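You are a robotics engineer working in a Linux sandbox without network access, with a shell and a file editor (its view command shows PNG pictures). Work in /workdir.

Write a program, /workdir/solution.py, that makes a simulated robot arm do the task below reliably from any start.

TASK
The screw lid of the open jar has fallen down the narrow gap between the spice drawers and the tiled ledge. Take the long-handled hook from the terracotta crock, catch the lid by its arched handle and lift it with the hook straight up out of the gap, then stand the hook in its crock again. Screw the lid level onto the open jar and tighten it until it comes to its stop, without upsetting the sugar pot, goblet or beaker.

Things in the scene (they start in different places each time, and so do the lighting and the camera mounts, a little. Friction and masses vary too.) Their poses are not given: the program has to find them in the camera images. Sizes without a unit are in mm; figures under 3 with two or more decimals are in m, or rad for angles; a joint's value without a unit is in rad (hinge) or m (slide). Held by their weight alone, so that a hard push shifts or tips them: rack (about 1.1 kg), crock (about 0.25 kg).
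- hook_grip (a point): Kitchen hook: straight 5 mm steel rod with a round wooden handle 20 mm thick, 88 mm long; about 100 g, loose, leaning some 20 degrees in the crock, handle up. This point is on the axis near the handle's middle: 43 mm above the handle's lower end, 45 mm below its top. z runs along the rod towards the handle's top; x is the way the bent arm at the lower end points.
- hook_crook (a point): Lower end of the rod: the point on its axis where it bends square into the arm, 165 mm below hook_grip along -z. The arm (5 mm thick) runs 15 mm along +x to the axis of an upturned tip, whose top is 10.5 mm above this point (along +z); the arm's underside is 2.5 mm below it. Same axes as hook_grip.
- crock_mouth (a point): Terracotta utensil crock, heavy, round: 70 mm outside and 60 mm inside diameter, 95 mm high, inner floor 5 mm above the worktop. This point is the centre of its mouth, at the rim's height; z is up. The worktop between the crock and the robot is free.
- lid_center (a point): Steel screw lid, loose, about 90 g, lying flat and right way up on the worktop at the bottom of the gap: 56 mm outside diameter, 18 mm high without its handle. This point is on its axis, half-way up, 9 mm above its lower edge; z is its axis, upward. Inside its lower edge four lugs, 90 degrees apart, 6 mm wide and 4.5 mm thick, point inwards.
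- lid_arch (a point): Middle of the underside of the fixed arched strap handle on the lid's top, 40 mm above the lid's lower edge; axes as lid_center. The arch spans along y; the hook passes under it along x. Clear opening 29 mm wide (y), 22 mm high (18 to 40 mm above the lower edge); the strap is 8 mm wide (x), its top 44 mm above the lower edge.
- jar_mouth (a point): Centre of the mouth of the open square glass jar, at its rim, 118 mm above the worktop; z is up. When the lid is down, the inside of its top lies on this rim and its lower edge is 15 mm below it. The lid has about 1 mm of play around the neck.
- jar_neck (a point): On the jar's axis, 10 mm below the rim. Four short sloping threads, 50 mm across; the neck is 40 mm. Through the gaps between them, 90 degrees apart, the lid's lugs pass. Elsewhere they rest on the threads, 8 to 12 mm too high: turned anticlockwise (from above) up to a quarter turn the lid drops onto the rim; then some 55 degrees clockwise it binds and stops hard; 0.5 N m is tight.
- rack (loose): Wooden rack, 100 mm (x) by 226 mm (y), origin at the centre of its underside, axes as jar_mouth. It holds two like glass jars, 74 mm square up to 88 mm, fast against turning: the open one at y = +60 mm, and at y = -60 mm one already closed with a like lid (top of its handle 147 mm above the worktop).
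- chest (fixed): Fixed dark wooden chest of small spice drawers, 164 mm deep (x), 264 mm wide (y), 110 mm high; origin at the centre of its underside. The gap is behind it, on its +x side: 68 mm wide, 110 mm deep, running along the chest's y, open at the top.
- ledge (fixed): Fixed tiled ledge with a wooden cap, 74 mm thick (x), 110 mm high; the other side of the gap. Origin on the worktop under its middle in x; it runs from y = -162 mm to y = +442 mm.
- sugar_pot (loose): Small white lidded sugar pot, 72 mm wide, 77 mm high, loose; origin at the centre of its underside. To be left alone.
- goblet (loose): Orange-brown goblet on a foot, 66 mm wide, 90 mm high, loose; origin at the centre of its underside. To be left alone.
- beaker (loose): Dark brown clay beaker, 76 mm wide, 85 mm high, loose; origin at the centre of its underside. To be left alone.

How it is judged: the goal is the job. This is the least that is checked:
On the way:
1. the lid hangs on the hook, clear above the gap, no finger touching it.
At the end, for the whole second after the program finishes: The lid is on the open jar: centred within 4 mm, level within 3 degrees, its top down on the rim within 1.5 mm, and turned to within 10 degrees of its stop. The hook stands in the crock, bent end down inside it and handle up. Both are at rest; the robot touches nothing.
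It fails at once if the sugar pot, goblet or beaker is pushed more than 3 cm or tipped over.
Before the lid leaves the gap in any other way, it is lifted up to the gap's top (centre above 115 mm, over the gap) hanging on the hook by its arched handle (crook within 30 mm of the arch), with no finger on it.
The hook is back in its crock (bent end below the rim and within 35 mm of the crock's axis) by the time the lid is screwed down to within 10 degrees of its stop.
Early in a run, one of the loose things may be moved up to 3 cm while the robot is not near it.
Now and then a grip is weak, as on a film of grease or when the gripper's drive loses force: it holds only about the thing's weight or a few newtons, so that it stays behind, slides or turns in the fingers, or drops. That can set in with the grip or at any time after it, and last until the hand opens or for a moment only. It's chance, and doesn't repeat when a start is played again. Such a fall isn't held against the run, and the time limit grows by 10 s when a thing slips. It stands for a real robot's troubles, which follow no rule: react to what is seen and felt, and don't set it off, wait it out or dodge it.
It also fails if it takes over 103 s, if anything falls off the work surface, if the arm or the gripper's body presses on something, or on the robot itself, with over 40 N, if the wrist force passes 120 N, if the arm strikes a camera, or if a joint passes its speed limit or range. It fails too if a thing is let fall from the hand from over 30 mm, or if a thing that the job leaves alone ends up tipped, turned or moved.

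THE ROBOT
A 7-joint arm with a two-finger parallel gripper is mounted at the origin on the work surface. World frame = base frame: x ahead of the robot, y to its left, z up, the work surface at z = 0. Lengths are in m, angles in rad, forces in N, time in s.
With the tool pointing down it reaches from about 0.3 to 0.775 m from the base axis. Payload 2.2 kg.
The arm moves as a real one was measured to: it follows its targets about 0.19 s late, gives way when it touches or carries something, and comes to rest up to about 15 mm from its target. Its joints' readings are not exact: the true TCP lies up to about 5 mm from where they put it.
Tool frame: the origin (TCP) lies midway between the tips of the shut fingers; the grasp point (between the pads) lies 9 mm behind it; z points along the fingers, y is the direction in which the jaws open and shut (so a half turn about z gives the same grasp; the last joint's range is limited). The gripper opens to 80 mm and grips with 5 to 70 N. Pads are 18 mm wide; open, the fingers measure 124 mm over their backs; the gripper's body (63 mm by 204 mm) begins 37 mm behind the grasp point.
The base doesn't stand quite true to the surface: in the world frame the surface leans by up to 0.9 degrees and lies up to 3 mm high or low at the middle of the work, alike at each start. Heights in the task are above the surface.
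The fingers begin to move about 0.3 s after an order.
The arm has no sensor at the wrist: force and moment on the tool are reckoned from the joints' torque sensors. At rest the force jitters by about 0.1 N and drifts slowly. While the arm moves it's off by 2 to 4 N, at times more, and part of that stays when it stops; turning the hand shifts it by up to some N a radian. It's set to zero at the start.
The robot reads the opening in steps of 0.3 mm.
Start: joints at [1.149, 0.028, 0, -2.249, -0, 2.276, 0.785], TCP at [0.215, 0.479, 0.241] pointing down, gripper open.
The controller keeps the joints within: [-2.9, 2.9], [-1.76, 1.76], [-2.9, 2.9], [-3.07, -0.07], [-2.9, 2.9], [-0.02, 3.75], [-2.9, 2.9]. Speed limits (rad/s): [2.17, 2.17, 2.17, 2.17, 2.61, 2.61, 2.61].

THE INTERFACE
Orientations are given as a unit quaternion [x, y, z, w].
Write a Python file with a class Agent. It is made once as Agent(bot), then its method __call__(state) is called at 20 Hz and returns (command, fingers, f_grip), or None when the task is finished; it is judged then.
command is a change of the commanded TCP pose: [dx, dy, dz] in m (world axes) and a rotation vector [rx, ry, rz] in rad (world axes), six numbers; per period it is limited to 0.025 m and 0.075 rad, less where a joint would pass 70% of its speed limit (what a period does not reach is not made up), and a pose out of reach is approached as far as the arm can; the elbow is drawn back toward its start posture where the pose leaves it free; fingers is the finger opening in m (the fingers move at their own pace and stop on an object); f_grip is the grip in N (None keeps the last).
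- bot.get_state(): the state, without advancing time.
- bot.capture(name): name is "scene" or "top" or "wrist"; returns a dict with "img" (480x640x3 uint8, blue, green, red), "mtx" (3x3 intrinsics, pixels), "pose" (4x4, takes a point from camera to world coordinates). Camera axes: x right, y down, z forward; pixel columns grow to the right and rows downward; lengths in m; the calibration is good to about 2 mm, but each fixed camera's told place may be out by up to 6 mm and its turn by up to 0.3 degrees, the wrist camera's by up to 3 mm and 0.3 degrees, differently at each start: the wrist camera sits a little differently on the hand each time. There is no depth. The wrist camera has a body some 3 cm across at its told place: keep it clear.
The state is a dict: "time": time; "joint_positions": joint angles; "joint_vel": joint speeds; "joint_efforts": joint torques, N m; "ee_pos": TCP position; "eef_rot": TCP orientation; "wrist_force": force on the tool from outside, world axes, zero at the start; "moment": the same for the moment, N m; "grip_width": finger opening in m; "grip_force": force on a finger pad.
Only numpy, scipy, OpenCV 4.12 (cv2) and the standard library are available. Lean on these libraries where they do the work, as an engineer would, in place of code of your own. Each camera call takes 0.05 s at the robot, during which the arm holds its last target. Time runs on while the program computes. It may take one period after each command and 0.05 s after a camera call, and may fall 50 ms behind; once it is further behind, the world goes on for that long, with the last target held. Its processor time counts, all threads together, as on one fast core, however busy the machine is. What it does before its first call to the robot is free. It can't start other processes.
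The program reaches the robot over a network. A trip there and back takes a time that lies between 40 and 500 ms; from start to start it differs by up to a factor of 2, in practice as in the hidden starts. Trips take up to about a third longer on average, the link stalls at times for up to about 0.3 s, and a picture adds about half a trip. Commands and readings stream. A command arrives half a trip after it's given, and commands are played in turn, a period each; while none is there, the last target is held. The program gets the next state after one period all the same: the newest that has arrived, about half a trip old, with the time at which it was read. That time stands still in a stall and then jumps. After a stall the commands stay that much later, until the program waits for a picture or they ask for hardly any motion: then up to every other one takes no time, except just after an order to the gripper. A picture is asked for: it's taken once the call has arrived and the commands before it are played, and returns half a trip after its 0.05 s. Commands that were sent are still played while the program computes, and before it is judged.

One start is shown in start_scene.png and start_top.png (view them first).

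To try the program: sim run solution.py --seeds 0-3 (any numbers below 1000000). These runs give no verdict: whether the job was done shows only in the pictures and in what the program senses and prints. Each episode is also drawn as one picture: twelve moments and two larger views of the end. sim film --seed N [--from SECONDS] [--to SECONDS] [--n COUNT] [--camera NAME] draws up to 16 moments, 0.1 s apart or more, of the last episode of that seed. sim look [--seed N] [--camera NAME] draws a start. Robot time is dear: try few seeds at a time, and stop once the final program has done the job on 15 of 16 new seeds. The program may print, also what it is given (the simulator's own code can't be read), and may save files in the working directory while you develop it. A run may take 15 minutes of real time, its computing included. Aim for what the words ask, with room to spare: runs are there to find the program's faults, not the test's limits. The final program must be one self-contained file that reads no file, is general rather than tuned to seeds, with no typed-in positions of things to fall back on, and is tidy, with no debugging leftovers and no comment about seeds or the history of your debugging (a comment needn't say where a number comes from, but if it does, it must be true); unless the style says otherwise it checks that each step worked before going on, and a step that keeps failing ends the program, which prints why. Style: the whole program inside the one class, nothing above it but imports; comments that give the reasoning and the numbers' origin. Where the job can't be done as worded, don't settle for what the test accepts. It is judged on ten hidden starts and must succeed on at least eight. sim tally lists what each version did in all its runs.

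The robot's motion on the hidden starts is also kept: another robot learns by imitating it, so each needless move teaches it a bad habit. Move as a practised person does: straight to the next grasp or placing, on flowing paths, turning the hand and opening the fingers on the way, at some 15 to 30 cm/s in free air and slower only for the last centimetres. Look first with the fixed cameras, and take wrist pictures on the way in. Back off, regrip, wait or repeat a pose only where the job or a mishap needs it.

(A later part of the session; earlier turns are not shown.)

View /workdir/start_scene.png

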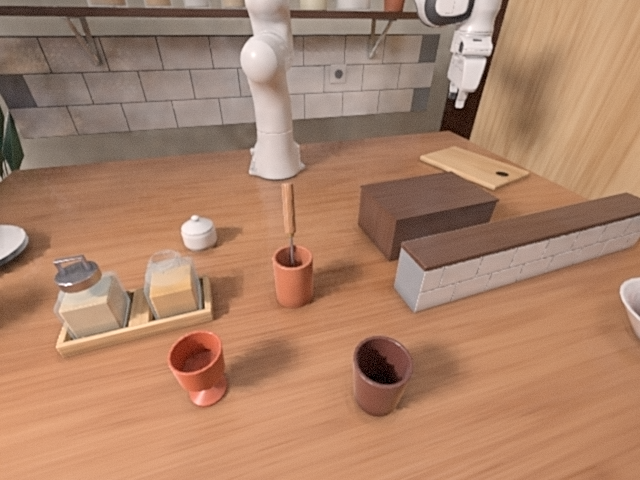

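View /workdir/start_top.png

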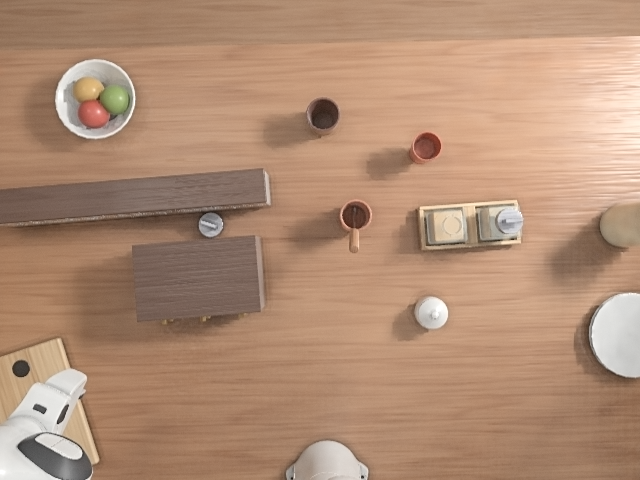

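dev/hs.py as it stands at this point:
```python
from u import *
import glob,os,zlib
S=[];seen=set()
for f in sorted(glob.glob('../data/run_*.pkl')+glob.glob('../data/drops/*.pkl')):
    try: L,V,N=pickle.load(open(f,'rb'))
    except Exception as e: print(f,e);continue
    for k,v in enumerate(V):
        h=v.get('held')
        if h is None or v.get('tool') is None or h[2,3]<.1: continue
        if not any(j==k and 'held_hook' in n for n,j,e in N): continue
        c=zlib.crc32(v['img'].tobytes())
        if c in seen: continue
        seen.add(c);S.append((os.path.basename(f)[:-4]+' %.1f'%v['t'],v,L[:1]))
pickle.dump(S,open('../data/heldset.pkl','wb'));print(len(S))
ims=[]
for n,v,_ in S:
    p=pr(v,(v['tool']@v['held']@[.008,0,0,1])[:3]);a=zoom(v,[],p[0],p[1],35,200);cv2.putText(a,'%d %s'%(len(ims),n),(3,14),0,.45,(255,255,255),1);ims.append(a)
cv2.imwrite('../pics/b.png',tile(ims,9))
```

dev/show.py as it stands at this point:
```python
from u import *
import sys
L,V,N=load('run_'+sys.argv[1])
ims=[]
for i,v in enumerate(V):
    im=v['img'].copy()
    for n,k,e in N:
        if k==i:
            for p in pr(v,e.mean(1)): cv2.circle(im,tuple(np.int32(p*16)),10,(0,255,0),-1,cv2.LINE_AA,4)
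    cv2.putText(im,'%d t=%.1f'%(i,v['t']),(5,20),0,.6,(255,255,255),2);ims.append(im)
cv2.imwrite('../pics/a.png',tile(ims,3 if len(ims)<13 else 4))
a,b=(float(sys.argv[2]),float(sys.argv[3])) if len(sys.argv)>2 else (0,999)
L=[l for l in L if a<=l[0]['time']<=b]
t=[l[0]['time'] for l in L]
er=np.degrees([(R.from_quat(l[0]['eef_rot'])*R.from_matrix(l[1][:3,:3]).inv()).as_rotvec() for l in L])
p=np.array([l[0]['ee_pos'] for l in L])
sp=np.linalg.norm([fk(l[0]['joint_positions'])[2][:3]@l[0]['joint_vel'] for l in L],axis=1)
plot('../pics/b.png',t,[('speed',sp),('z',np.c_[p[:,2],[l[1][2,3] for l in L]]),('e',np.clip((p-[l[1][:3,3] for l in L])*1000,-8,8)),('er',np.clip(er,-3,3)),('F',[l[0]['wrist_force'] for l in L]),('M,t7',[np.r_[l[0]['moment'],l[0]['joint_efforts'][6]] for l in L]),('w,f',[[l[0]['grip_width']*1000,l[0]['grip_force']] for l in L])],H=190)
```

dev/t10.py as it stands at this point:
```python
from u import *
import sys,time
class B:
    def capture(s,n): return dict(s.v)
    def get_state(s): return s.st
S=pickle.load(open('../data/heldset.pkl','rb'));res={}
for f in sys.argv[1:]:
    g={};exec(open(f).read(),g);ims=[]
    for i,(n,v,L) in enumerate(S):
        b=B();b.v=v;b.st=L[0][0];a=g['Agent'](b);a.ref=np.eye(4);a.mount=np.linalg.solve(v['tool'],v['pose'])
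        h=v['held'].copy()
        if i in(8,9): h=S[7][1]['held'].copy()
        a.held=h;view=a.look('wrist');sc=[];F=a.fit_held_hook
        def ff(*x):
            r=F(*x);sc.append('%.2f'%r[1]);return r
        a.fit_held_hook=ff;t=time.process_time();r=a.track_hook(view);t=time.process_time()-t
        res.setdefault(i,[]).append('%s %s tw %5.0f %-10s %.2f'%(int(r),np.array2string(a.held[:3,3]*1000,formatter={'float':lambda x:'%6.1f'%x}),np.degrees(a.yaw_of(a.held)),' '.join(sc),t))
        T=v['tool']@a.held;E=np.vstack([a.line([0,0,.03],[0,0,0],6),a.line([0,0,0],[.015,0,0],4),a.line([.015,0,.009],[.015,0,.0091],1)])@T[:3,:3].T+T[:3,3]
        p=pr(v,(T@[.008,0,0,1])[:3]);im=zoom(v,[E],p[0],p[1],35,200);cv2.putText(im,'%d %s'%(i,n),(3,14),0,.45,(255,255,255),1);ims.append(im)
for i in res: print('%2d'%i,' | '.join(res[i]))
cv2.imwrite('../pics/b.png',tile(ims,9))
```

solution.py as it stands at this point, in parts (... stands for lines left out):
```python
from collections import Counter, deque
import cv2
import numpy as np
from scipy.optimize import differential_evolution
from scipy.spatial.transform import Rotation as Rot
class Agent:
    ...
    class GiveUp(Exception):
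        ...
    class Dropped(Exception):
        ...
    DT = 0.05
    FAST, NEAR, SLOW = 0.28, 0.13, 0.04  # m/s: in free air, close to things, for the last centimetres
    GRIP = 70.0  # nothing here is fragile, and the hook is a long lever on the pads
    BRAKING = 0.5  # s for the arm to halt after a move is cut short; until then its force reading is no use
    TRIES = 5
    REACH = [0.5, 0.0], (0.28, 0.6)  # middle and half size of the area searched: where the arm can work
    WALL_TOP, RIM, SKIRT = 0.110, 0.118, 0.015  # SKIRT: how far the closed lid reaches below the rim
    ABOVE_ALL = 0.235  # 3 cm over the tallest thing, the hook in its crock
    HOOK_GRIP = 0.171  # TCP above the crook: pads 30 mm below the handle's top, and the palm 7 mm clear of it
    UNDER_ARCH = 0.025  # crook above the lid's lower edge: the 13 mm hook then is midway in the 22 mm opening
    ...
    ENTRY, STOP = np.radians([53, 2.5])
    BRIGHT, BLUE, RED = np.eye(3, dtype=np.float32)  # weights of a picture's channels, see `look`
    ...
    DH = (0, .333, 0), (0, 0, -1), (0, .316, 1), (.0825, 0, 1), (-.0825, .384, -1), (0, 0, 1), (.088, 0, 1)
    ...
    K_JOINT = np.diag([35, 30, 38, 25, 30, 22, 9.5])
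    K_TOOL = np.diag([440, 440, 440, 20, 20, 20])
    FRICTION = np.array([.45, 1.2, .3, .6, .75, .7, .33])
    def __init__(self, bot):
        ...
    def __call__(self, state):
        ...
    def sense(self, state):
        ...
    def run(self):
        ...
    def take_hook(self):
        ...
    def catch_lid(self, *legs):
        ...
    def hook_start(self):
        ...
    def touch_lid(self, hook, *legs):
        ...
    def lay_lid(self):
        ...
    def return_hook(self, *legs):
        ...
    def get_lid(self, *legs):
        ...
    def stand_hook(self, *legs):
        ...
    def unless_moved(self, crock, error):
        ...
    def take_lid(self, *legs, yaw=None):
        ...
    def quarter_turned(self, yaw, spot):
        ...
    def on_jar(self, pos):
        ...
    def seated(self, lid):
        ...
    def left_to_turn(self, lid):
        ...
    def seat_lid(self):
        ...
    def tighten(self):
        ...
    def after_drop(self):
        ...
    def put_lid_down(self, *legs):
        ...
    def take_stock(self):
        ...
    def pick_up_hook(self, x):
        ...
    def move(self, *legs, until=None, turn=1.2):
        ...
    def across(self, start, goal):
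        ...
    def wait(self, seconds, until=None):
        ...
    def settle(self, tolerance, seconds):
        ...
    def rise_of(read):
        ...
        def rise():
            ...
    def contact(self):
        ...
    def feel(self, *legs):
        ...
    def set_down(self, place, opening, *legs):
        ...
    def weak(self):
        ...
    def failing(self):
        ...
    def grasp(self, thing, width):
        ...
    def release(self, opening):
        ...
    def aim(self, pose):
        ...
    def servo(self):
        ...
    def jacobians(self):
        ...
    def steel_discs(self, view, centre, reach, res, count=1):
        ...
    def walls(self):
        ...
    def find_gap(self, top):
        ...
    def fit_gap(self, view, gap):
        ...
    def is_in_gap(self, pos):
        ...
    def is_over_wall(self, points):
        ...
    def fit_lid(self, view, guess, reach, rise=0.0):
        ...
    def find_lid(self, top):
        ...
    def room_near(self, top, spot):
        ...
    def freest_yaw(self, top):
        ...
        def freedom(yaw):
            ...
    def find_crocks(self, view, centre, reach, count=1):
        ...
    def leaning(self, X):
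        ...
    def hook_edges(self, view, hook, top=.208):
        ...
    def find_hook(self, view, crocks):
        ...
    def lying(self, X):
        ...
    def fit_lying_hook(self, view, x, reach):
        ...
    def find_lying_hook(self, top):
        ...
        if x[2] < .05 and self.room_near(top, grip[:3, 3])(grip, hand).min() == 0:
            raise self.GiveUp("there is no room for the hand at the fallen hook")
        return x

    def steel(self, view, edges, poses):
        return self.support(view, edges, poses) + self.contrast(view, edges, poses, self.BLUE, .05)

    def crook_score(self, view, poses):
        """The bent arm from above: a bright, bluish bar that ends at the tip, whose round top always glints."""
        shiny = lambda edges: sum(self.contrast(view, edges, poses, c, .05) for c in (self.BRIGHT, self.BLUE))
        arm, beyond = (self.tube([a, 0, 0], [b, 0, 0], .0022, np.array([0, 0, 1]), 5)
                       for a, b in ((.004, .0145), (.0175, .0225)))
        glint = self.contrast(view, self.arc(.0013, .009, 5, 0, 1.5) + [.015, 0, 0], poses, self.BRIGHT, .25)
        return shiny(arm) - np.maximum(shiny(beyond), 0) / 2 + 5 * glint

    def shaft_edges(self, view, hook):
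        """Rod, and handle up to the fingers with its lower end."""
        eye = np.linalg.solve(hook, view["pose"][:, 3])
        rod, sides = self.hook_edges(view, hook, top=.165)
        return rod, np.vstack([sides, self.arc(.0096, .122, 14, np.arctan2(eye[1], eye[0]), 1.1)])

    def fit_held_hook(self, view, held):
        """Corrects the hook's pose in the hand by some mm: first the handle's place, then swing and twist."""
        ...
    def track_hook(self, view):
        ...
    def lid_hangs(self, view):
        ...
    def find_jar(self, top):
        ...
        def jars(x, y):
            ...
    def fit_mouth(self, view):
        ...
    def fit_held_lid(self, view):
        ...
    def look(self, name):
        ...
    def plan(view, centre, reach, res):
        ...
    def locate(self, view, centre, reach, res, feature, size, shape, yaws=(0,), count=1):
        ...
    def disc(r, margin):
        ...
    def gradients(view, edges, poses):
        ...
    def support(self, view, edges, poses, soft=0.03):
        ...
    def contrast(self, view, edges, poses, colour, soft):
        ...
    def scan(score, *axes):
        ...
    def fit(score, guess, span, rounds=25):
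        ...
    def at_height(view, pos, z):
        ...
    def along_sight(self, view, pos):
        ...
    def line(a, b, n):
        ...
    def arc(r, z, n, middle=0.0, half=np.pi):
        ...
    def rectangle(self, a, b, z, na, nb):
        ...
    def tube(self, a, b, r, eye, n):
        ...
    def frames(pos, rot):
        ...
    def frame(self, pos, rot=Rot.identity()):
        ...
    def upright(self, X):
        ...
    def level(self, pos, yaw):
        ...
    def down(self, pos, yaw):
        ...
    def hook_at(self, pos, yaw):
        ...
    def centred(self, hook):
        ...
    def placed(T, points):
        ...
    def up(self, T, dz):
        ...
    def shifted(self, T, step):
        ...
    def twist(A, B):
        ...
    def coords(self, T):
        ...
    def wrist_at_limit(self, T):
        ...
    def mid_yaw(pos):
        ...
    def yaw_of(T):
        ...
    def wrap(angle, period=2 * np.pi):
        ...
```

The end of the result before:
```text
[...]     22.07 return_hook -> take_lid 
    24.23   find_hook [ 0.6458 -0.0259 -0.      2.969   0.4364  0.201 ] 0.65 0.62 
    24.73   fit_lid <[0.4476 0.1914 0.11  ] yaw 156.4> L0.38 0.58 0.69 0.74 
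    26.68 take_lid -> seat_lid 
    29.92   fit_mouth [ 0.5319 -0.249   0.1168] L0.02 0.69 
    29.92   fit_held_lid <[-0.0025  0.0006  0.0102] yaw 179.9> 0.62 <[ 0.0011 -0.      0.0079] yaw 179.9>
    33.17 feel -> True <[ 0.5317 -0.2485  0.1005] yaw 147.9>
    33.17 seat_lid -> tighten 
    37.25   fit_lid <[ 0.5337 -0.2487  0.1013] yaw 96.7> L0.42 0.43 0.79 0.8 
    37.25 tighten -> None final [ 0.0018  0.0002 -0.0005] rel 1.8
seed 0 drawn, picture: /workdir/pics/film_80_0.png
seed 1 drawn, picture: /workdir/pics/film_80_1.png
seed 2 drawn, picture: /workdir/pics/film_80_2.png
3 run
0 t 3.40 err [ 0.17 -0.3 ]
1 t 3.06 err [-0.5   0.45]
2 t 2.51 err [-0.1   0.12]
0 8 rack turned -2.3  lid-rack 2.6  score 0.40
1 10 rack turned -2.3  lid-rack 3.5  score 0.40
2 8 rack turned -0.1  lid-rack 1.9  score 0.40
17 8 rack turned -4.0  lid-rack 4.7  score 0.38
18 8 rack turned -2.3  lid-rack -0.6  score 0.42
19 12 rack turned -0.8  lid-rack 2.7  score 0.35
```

```bash
cd /workdir/dev; python3 hs.py; sed -i "s/if i in(8,9): h=S\[7\]\[1\]\['held'\].copy()/if n in('b8 12.8','b8 16.9'): h=S[7][1]['held'].copy()/" t10.py; python3 t10.py ../solution.py >/dev/null; python3 show.py 1 >/dev/null; python3 t10.py ../solution.py | tail -38 | awk '{printf "%s ", $0; if (NR%2==0) print ""}'
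```

View /workdir/pics/b.png

View /workdir/pics/a.png

```text
52
14 0 [   7.0   -4.9  163.9] tw    24 0.27 0.27  0.23 15 0 [   1.9   -1.0  169.8] tw    -0 0.96       0.07 
16 0 [   0.3   -1.9  169.9] tw    -0 0.91       0.07 17 0 [  -2.5    0.3  171.2] tw    -0 1.11       0.07 
18 0 [  -1.1    0.6  171.2] tw    -0 0.87       0.07 19 0 [   0.9   -0.7  170.7] tw    -0 0.99       0.07 
20 0 [  -3.6   -0.7  170.9] tw    -0 0.81       0.07 21 0 [   1.3    0.7  170.3] tw     0 0.90       0.07 
22 0 [   0.4    1.6  170.8] tw    -0 0.88       0.06 23 0 [   1.2    1.8  170.8] tw    -0 0.97       0.07 
24 0 [  -0.9    1.7  170.4] tw     0 0.99       0.07 25 0 [  -0.5    1.7  170.4] tw     0 0.97       0.07 
26 0 [  -2.1   -0.1  170.9] tw     0 1.03       0.07 27 0 [  -1.5    0.7  170.9] tw     0 0.95       0.07 
28 0 [  -1.3    0.6  171.1] tw    -0 0.89       0.07 29 0 [  -2.7    1.1  171.1] tw    -0 0.90       0.07 
30 0 [   4.3   -2.6  170.0] tw     0 1.04       0.07 31 0 [   4.7   -1.7  170.1] tw     0 0.88       0.06 
32 0 [  -0.7    0.1  170.9] tw     0 1.04       0.07 33 0 [  -0.6    0.4  170.9] tw     0 0.92       0.07 
34 0 [  -3.4    1.1  170.9] tw    -0 0.85       0.07 35 0 [  -3.3    1.4  170.9] tw    -0 0.81       0.07 
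36 0 [  -0.6   -1.2  169.9] tw     0 0.96       0.07 37 0 [  -0.6   -0.5  169.9] tw     0 0.87       0.07 
38 0 [   2.8   -1.6  170.6] tw     0 0.84       0.07 39 1 [   0.2   -2.3  184.8] tw     0 0.64 0.88  0.22 
40 0 [  -0.2   -2.8  184.9] tw     0 0.81       0.07 41 0 [   1.3    2.3  170.6] tw    -0 0.89       0.07 
42 0 [   0.4    2.8  170.6] tw    -0 0.82       0.07 43 0 [   4.4    2.4  170.8] tw     0 0.94       0.06 
44 0 [   3.9    2.8  170.8] tw     0 0.80       0.07 45 0 [  -4.6   -0.6  170.7] tw    -0 0.95       0.07 
46 0 [   1.1    1.3  170.7] tw    -0 0.87       0.07 47 0 [   2.4    2.1  170.1] tw     0 0.94       0.07 
48 0 [  -3.5    0.1  170.6] tw    -0 0.94       0.07 49 0 [  -2.6   -0.2  170.6] tw    -0 0.86       0.07 
50 0 [   6.3    0.2  171.1] tw     0 0.86       0.07 51 0 [   5.9    0.1  171.1] tw     0 0.82       0.07
```

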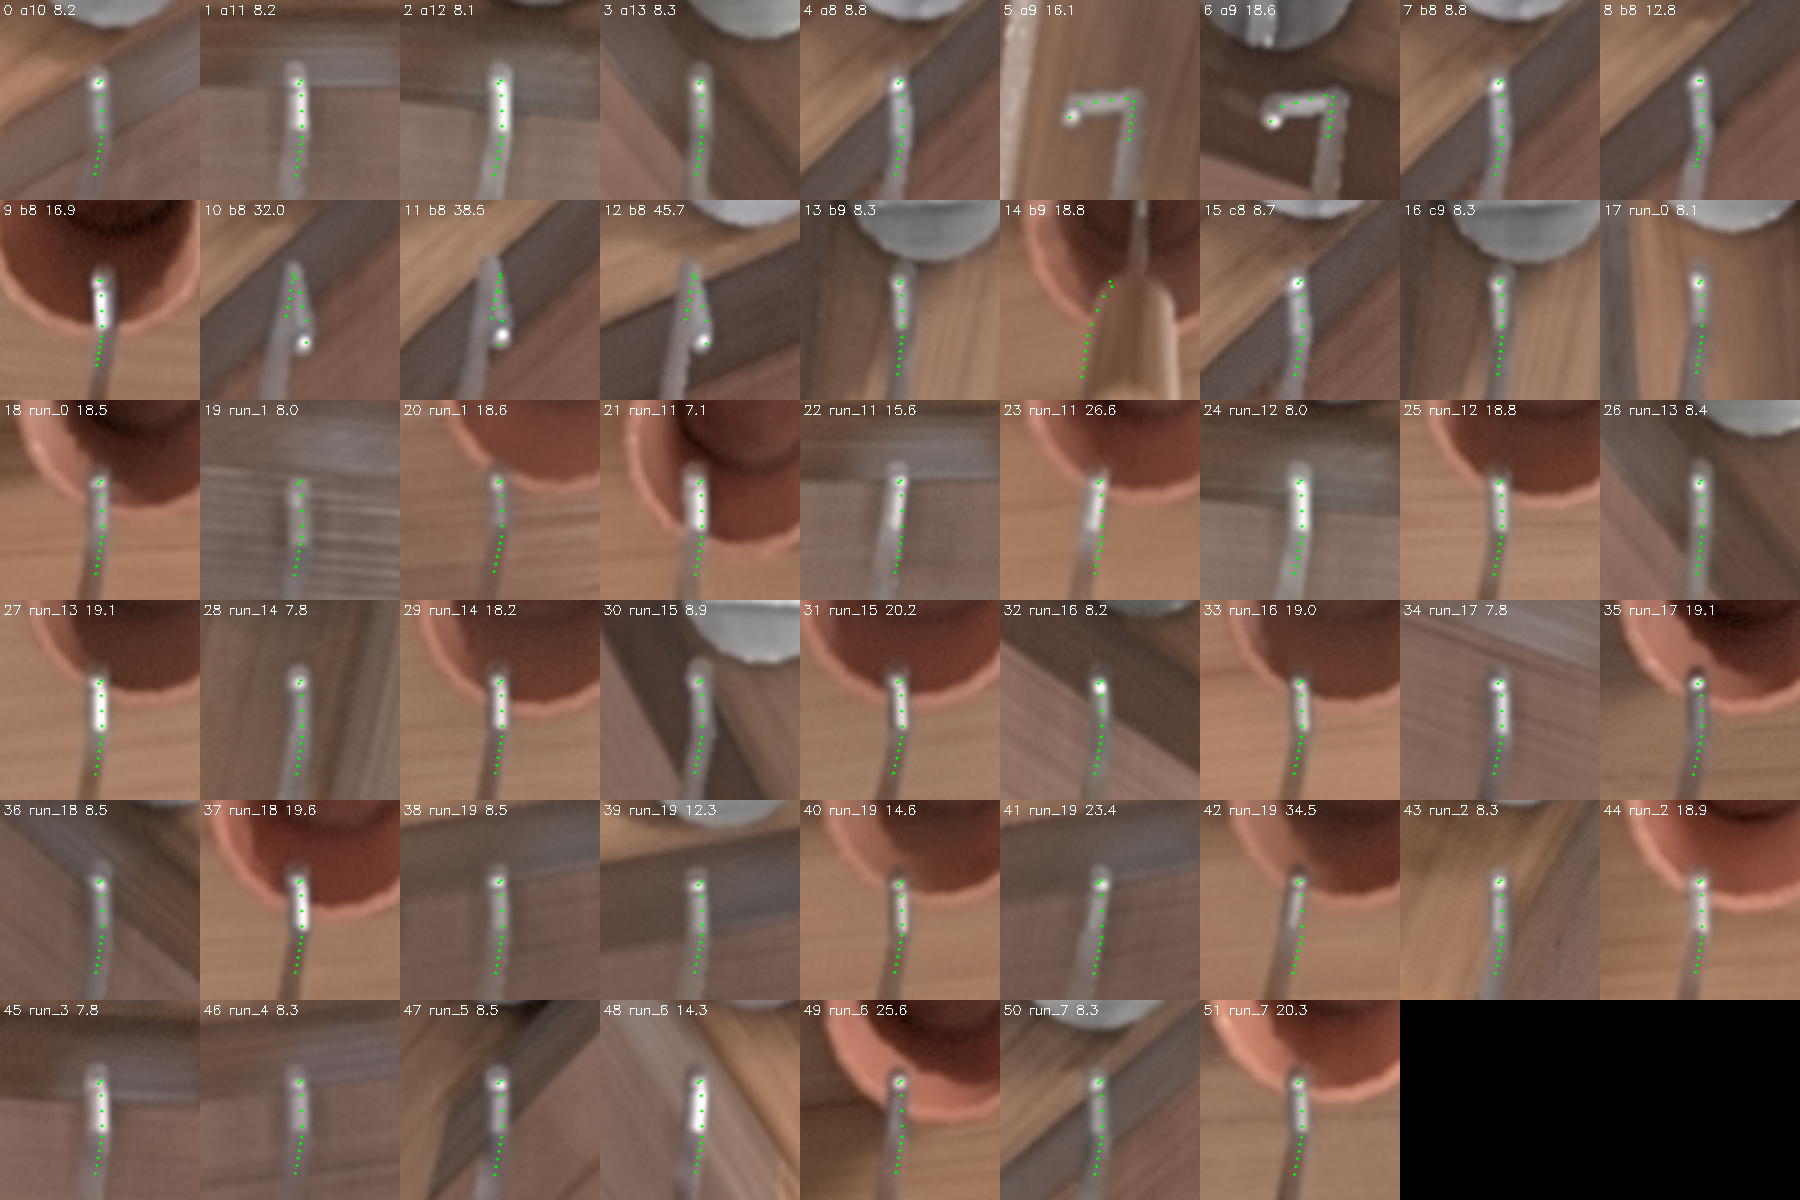

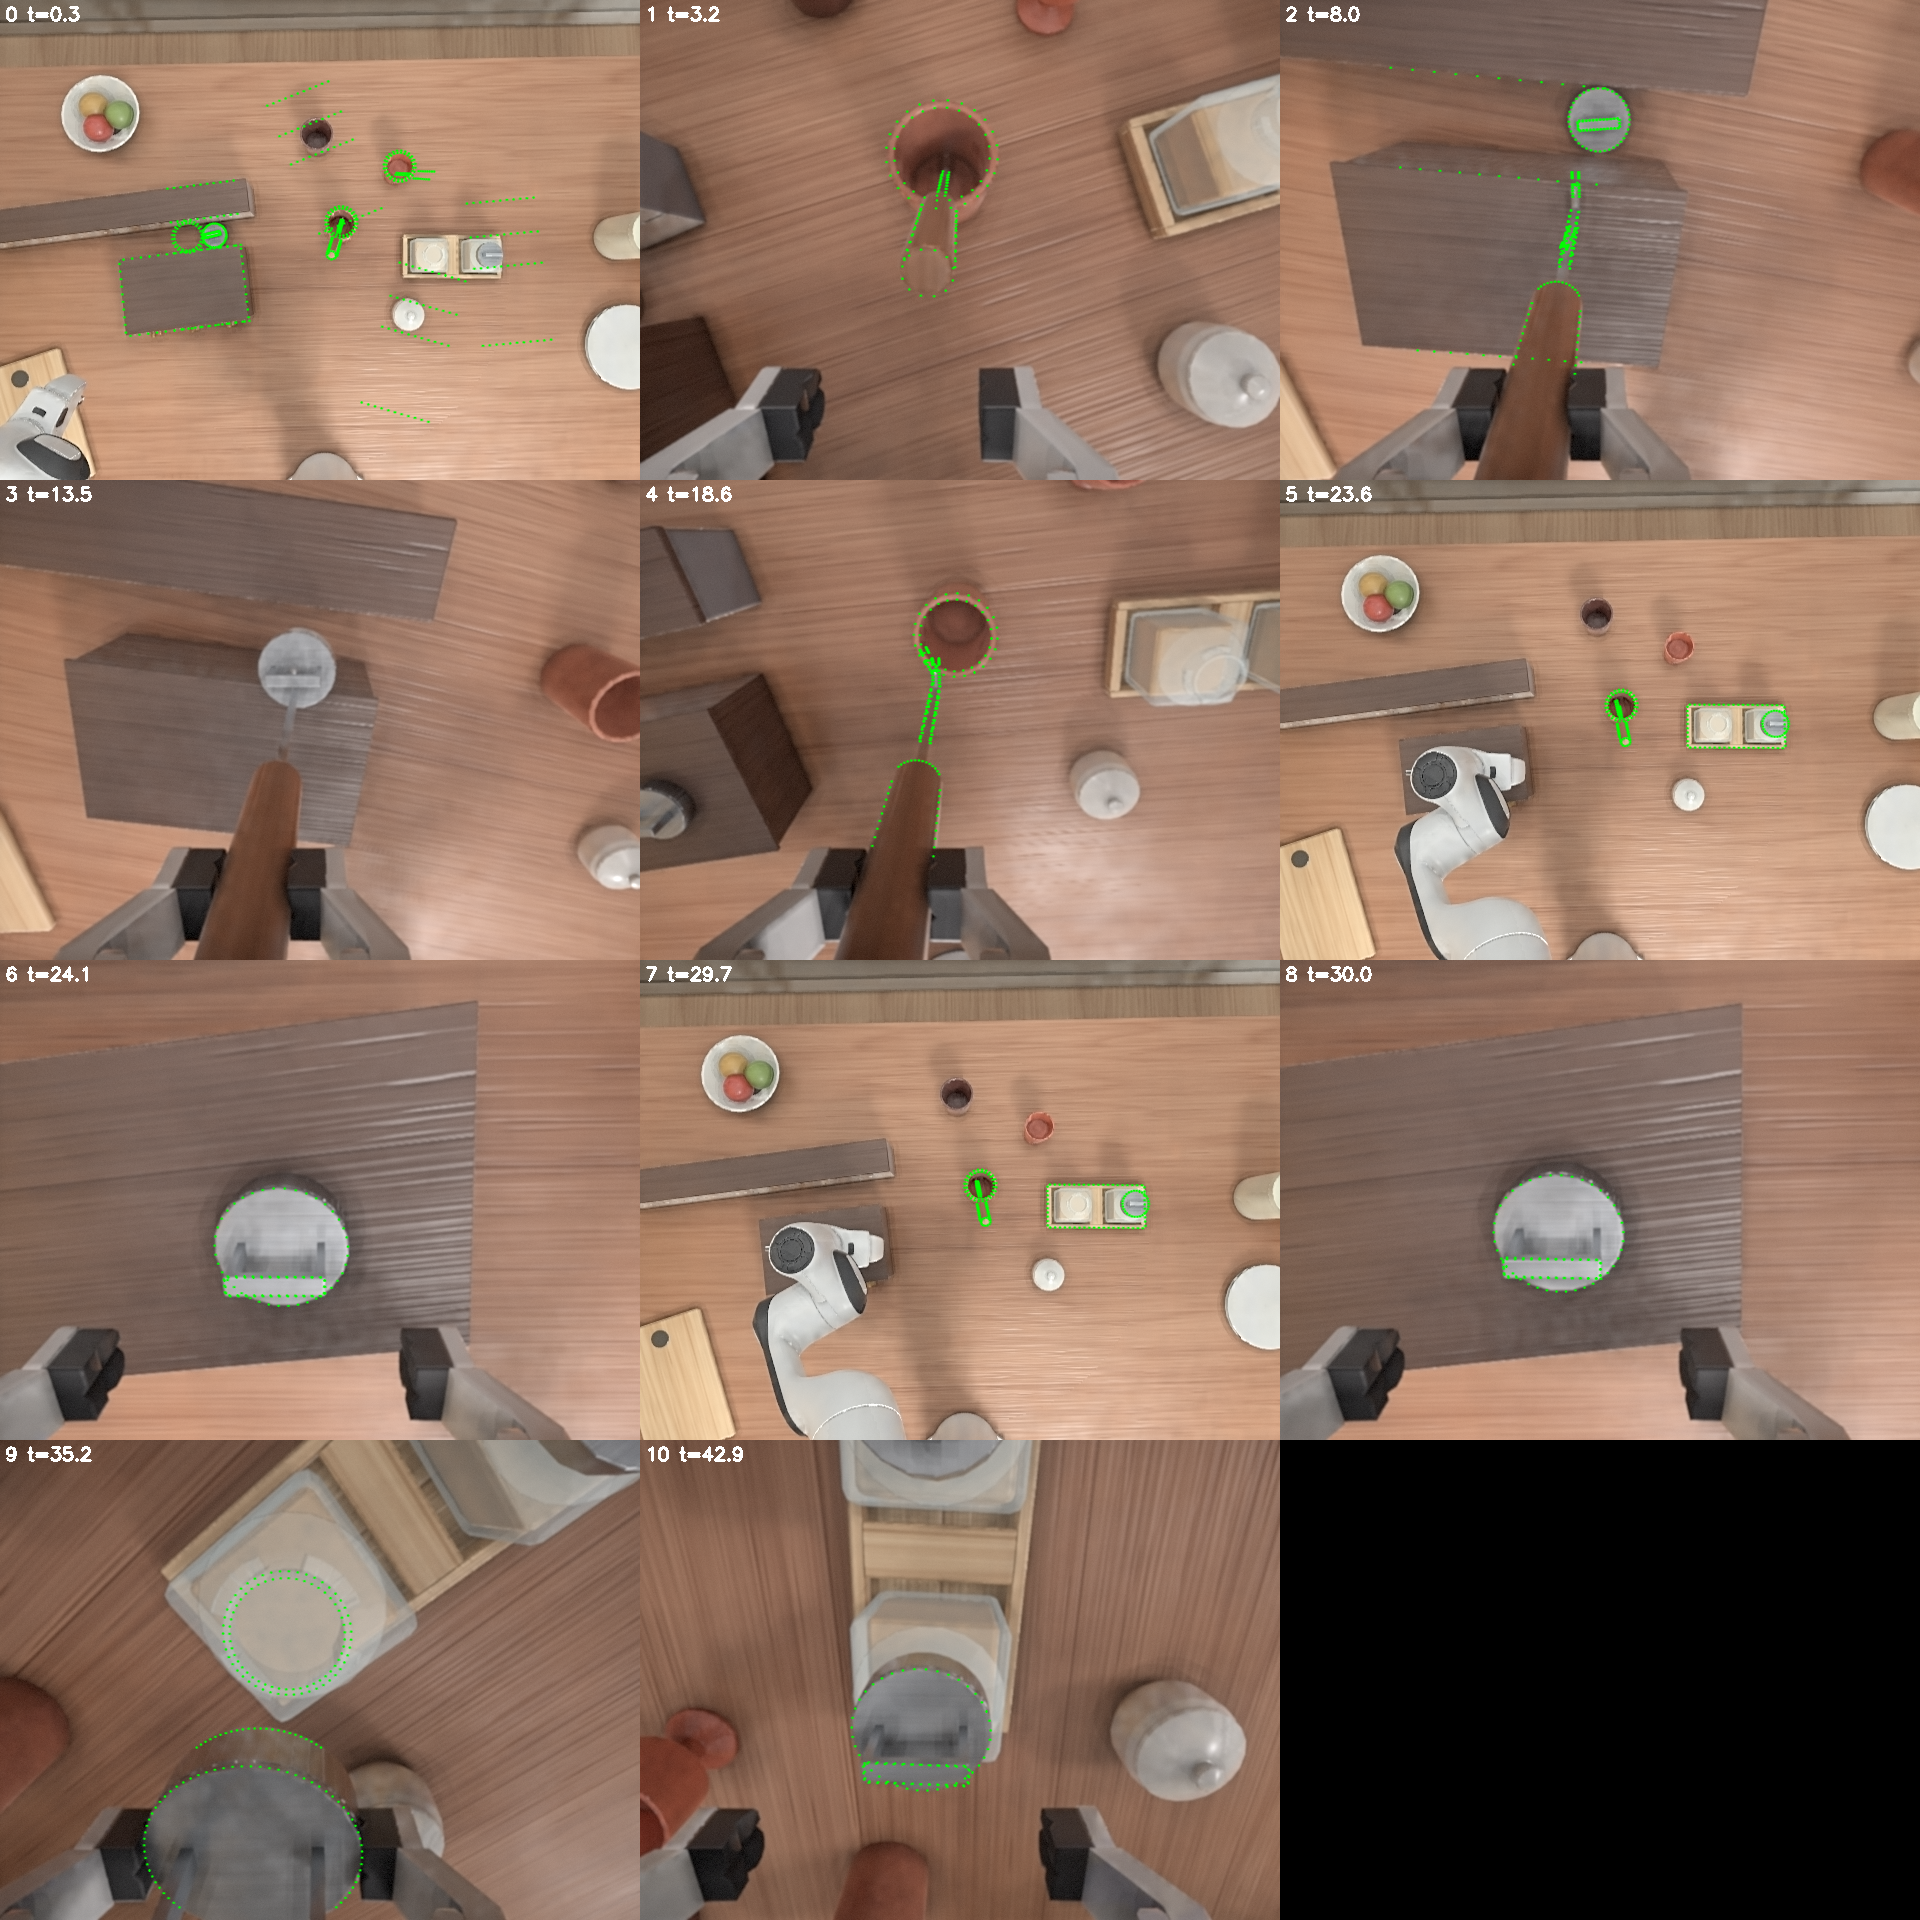

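```bash
cd /workdir && python3 - <<'P'
s=open('solution.py').read()
a=s.index('    def crook_score'); b=s.index('    def shaft_edges')
s=s[:a]+'''    def crook_score(self, view, poses):
        """The bent arm from above: a bright, bluish bar with a round nose. In most light the tip's top glints,
        which counts where it is stronger than a plain edge."""
        shiny = lambda edges: sum(self.contrast(view, edges, poses, c, .05) for c in (self.BRIGHT, self.BLUE))
        arm, beyond = (self.tube([a, 0, 0], [b, 0, 0], .0022, np.array([0, 0, 1]), 5)
                       for a, b in ((.004, .0145), (.0175, .0225)))
        nose, glint = (self.arc(r, z, 5, 0, half) + [.015, 0, 0] for r, z, half in ((.0025, .002, .9), (.0013, .009, 1.5)))
        glint = np.maximum(self.contrast(view, glint, poses, self.BRIGHT, .25) - .15, 0)
        return shiny(arm) + (shiny(nose) - np.maximum(shiny(beyond), 0)) / 2 + 7 * glint

'''+s[b:]
open('dev/try.py','w').write(s)
P
cd dev; python3 t10.py ../solution.py try.py
```

View /workdir/pics/b.png

```text
 0 0 [   4.3    0.1  171.4] tw     0 0.95       0.07 | 0 [   4.3    0.1  171.4] tw     0 0.95       0.08
 1 0 [   2.6    0.1  170.4] tw     0 0.86       0.07 | 0 [   2.6    0.1  170.4] tw     0 0.86       0.08
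 2 0 [  -0.6    1.6  170.5] tw    -0 1.00       0.07 | 0 [  -0.6    1.6  170.5] tw    -0 1.00       0.08
 3 0 [  -1.1   -0.2  171.2] tw     0 1.04       0.07 | 0 [  -1.1   -0.2  171.2] tw     0 1.04       0.08
 4 0 [   2.3   -1.1  169.8] tw    -0 0.98       0.07 | 0 [   2.3   -1.1  169.8] tw    -0 0.98       0.08
 5 0 [  -5.8   -1.8  174.2] tw   -96 0.86       0.07 | 0 [  -6.7   -2.5  174.2] tw   -96 0.86       0.08
 6 0 [  -4.9   -2.1  174.2] tw  -104 0.93       0.07 | 0 [  -4.9   -2.1  174.2] tw  -104 0.93       0.08
 7 0 [   2.4   -1.1  169.8] tw    -0 0.98       0.07 | 0 [   2.4   -1.1  169.8] tw    -0 0.98       0.08
 8 0 [ -11.5   -1.0  169.8] tw    -0 0.97       0.07 | 0 [ -11.5   -1.0  169.8] tw    -0 0.97       0.08
 9 0 [ -12.0   -2.7  169.8] tw    -0 0.92       0.07 | 0 [ -12.0   -2.7  169.8] tw    -0 0.92       0.08
10 0 [  -0.4    1.3  171.3] tw   168 0.63 0.61  0.23 | 0 [  -1.3    1.0  171.3] tw   168 0.63 0.61  0.25
11 0 [  -0.0    3.7  165.1] tw   180 0.88       0.07 | 0 [  -0.0    3.7  165.1] tw   180 0.88       0.08
12 0 [  -0.3    1.7  165.5] tw   168 0.91       0.07 | 0 [  -0.3    1.3  165.5] tw   168 0.91       0.08
13 0 [  -0.2   -2.2  170.1] tw    -0 0.91       0.07 | 0 [  -0.2   -2.2  170.1] tw    -0 0.91       0.08
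14 0 [   7.0   -4.9  163.9] tw    24 0.27 0.27  0.22 | 0 [   5.2   -4.9  164.0] tw    24 0.27 0.27  0.25
15 0 [   1.9   -1.0  169.8] tw    -0 0.96       0.07 | 0 [   1.9   -1.0  169.8] tw    -0 0.96       0.08
16 0 [   0.3   -1.9  169.9] tw    -0 0.91       0.07 | 0 [  -0.6   -2.5  170.0] tw    -0 0.91       0.07
17 0 [  -2.5    0.3  171.2] tw    -0 1.11       0.07 | 0 [  -2.5    0.3  171.2] tw    -0 1.11       0.08
18 0 [  -1.1    0.6  171.2] tw    -0 0.87       0.07 | 0 [  -1.1    1.2  171.2] tw    -0 0.87       0.08
19 0 [   0.9   -0.7  170.7] tw    -0 0.99       0.07 | 0 [  -2.7   -1.4  170.7] tw    -0 0.99       0.08
20 0 [  -3.6   -0.7  170.9] tw    -0 0.81       0.07 | 0 [  -3.6   -0.7  170.9] tw    -0 0.81       0.08
21 0 [   1.3    0.7  170.3] tw     0 0.90       0.07 | 0 [   1.3    0.7  170.3] tw     0 0.90       0.08
22 0 [   0.4    1.6  170.8] tw    -0 0.88       0.07 | 0 [   0.4    1.6  170.8] tw    -0 0.88       0.08
23 0 [   1.2    1.8  170.8] tw    -0 0.97       0.07 | 0 [   1.2    1.8  170.8] tw    -0 0.97       0.08
24 0 [  -0.9    1.7  170.4] tw     0 0.99       0.07 | 0 [  -0.9    1.7  170.4] tw     0 0.99       0.08
25 0 [  -0.5    1.7  170.4] tw     0 0.97       0.07 | 0 [  -1.4    1.7  170.4] tw     0 0.97       0.08
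26 0 [  -2.1   -0.1  170.9] tw     0 1.03       0.07 | 0 [  -2.1   -0.1  170.9] tw     0 1.03       0.08
27 0 [  -1.5    0.7  170.9] tw     0 0.95       0.07 | 0 [  -1.5    0.7  170.9] tw     0 0.95       0.07
28 0 [  -1.3    0.6  171.1] tw    -0 0.89       0.07 | 0 [  -1.3    0.6  171.1] tw    -0 0.89       0.08
29 0 [  -2.7    1.1  171.1] tw    -0 0.90       0.07 | 0 [  -2.7    1.1  171.1] tw    -0 0.90       0.08
30 0 [   4.3   -2.6  170.0] tw     0 1.04       0.07 | 0 [   4.3   -2.6  170.0] tw     0 1.04       0.08
31 0 [   4.7   -1.7  170.1] tw     0 0.88       0.07 | 0 [   4.7   -1.7  170.1] tw     0 0.88       0.08
32 0 [  -0.7    0.1  170.9] tw     0 1.04       0.07 | 0 [  -0.7    0.1  170.9] tw     0 1.04       0.07
33 0 [  -0.6    0.4  170.9] tw     0 0.92       0.07 | 0 [  -0.6    0.4  170.9] tw     0 0.92       0.08
34 0 [  -3.4    1.1  170.9] tw    -0 0.85       0.07 | 0 [  -3.4    1.1  170.9] tw    -0 0.85       0.08
35 0 [  -3.3    1.4  170.9] tw    -0 0.81       0.07 | 0 [  -3.3    1.4  170.9] tw    -0 0.81       0.08
36 0 [  -0.6   -1.2  169.9] tw     0 0.96       0.06 | 0 [  -0.6   -1.2  169.9] tw     0 0.96       0.08
37 0 [  -0.6   -0.5  169.9] tw     0 0.87       0.06 | 0 [  -0.6   -0.5  169.9] tw     0 0.87       0.08
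38 0 [   2.8   -1.6  170.6] tw     0 0.84       0.07 | 0 [   2.8   -1.6  170.6] tw     0 0.84       0.08
39 1 [   0.2   -2.3  184.8] tw     0 0.64 0.88  0.21 | 1 [  -2.7   -3.0  196.8] tw     0 0.64 0.78  0.25
40 0 [  -0.2   -2.8  184.9] tw     0 0.81       0.07 | 0 [  -0.2   -2.8  184.9] tw     0 0.81       0.08
41 0 [   1.3    2.3  170.6] tw    -0 0.89       0.07 | 0 [   0.4    3.0  170.6] tw    -0 0.89       0.08
42 0 [   0.4    2.8  170.6] tw    -0 0.82       0.07 | 0 [   0.4    2.8  170.6] tw    -0 0.82       0.09
43 0 [   4.4    2.4  170.8] tw     0 0.94       0.07 | 0 [   4.4    2.4  170.8] tw     0 0.94       0.08
44 0 [   3.9    2.8  170.8] tw     0 0.80       0.07 | 0 [   3.9    2.8  170.8] tw     0 0.80       0.08
45 0 [  -4.6   -0.6  170.7] tw    -0 0.95       0.07 | 0 [  -4.6   -0.6  170.7] tw    -0 0.95       0.08
46 0 [   1.1    1.3  170.7] tw    -0 0.87       0.07 | 0 [   1.1    1.3  170.7] tw    -0 0.87       0.08
47 0 [   2.4    2.1  170.1] tw     0 0.94       0.07 | 0 [   2.4    2.1  170.1] tw     0 0.94       0.08
48 0 [  -3.5    0.1  170.6] tw    -0 0.94       0.07 | 0 [  -3.5    0.1  170.6] tw    -0 0.94       0.08
49 0 [  -2.6   -0.2  170.6] tw    -0 0.86       0.07 | 0 [  -2.6    0.5  170.6] tw    -0 0.86       0.08
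50 0 [   6.3    0.2  171.1] tw     0 0.86       0.07 | 0 [   6.3    0.2  171.1] tw     0 0.86       0.09
51 0 [   5.9    0.1  171.1] tw     0 0.82       0.07 | 0 [   5.9    0.1  171.1] tw     0 0.82       0.08
```

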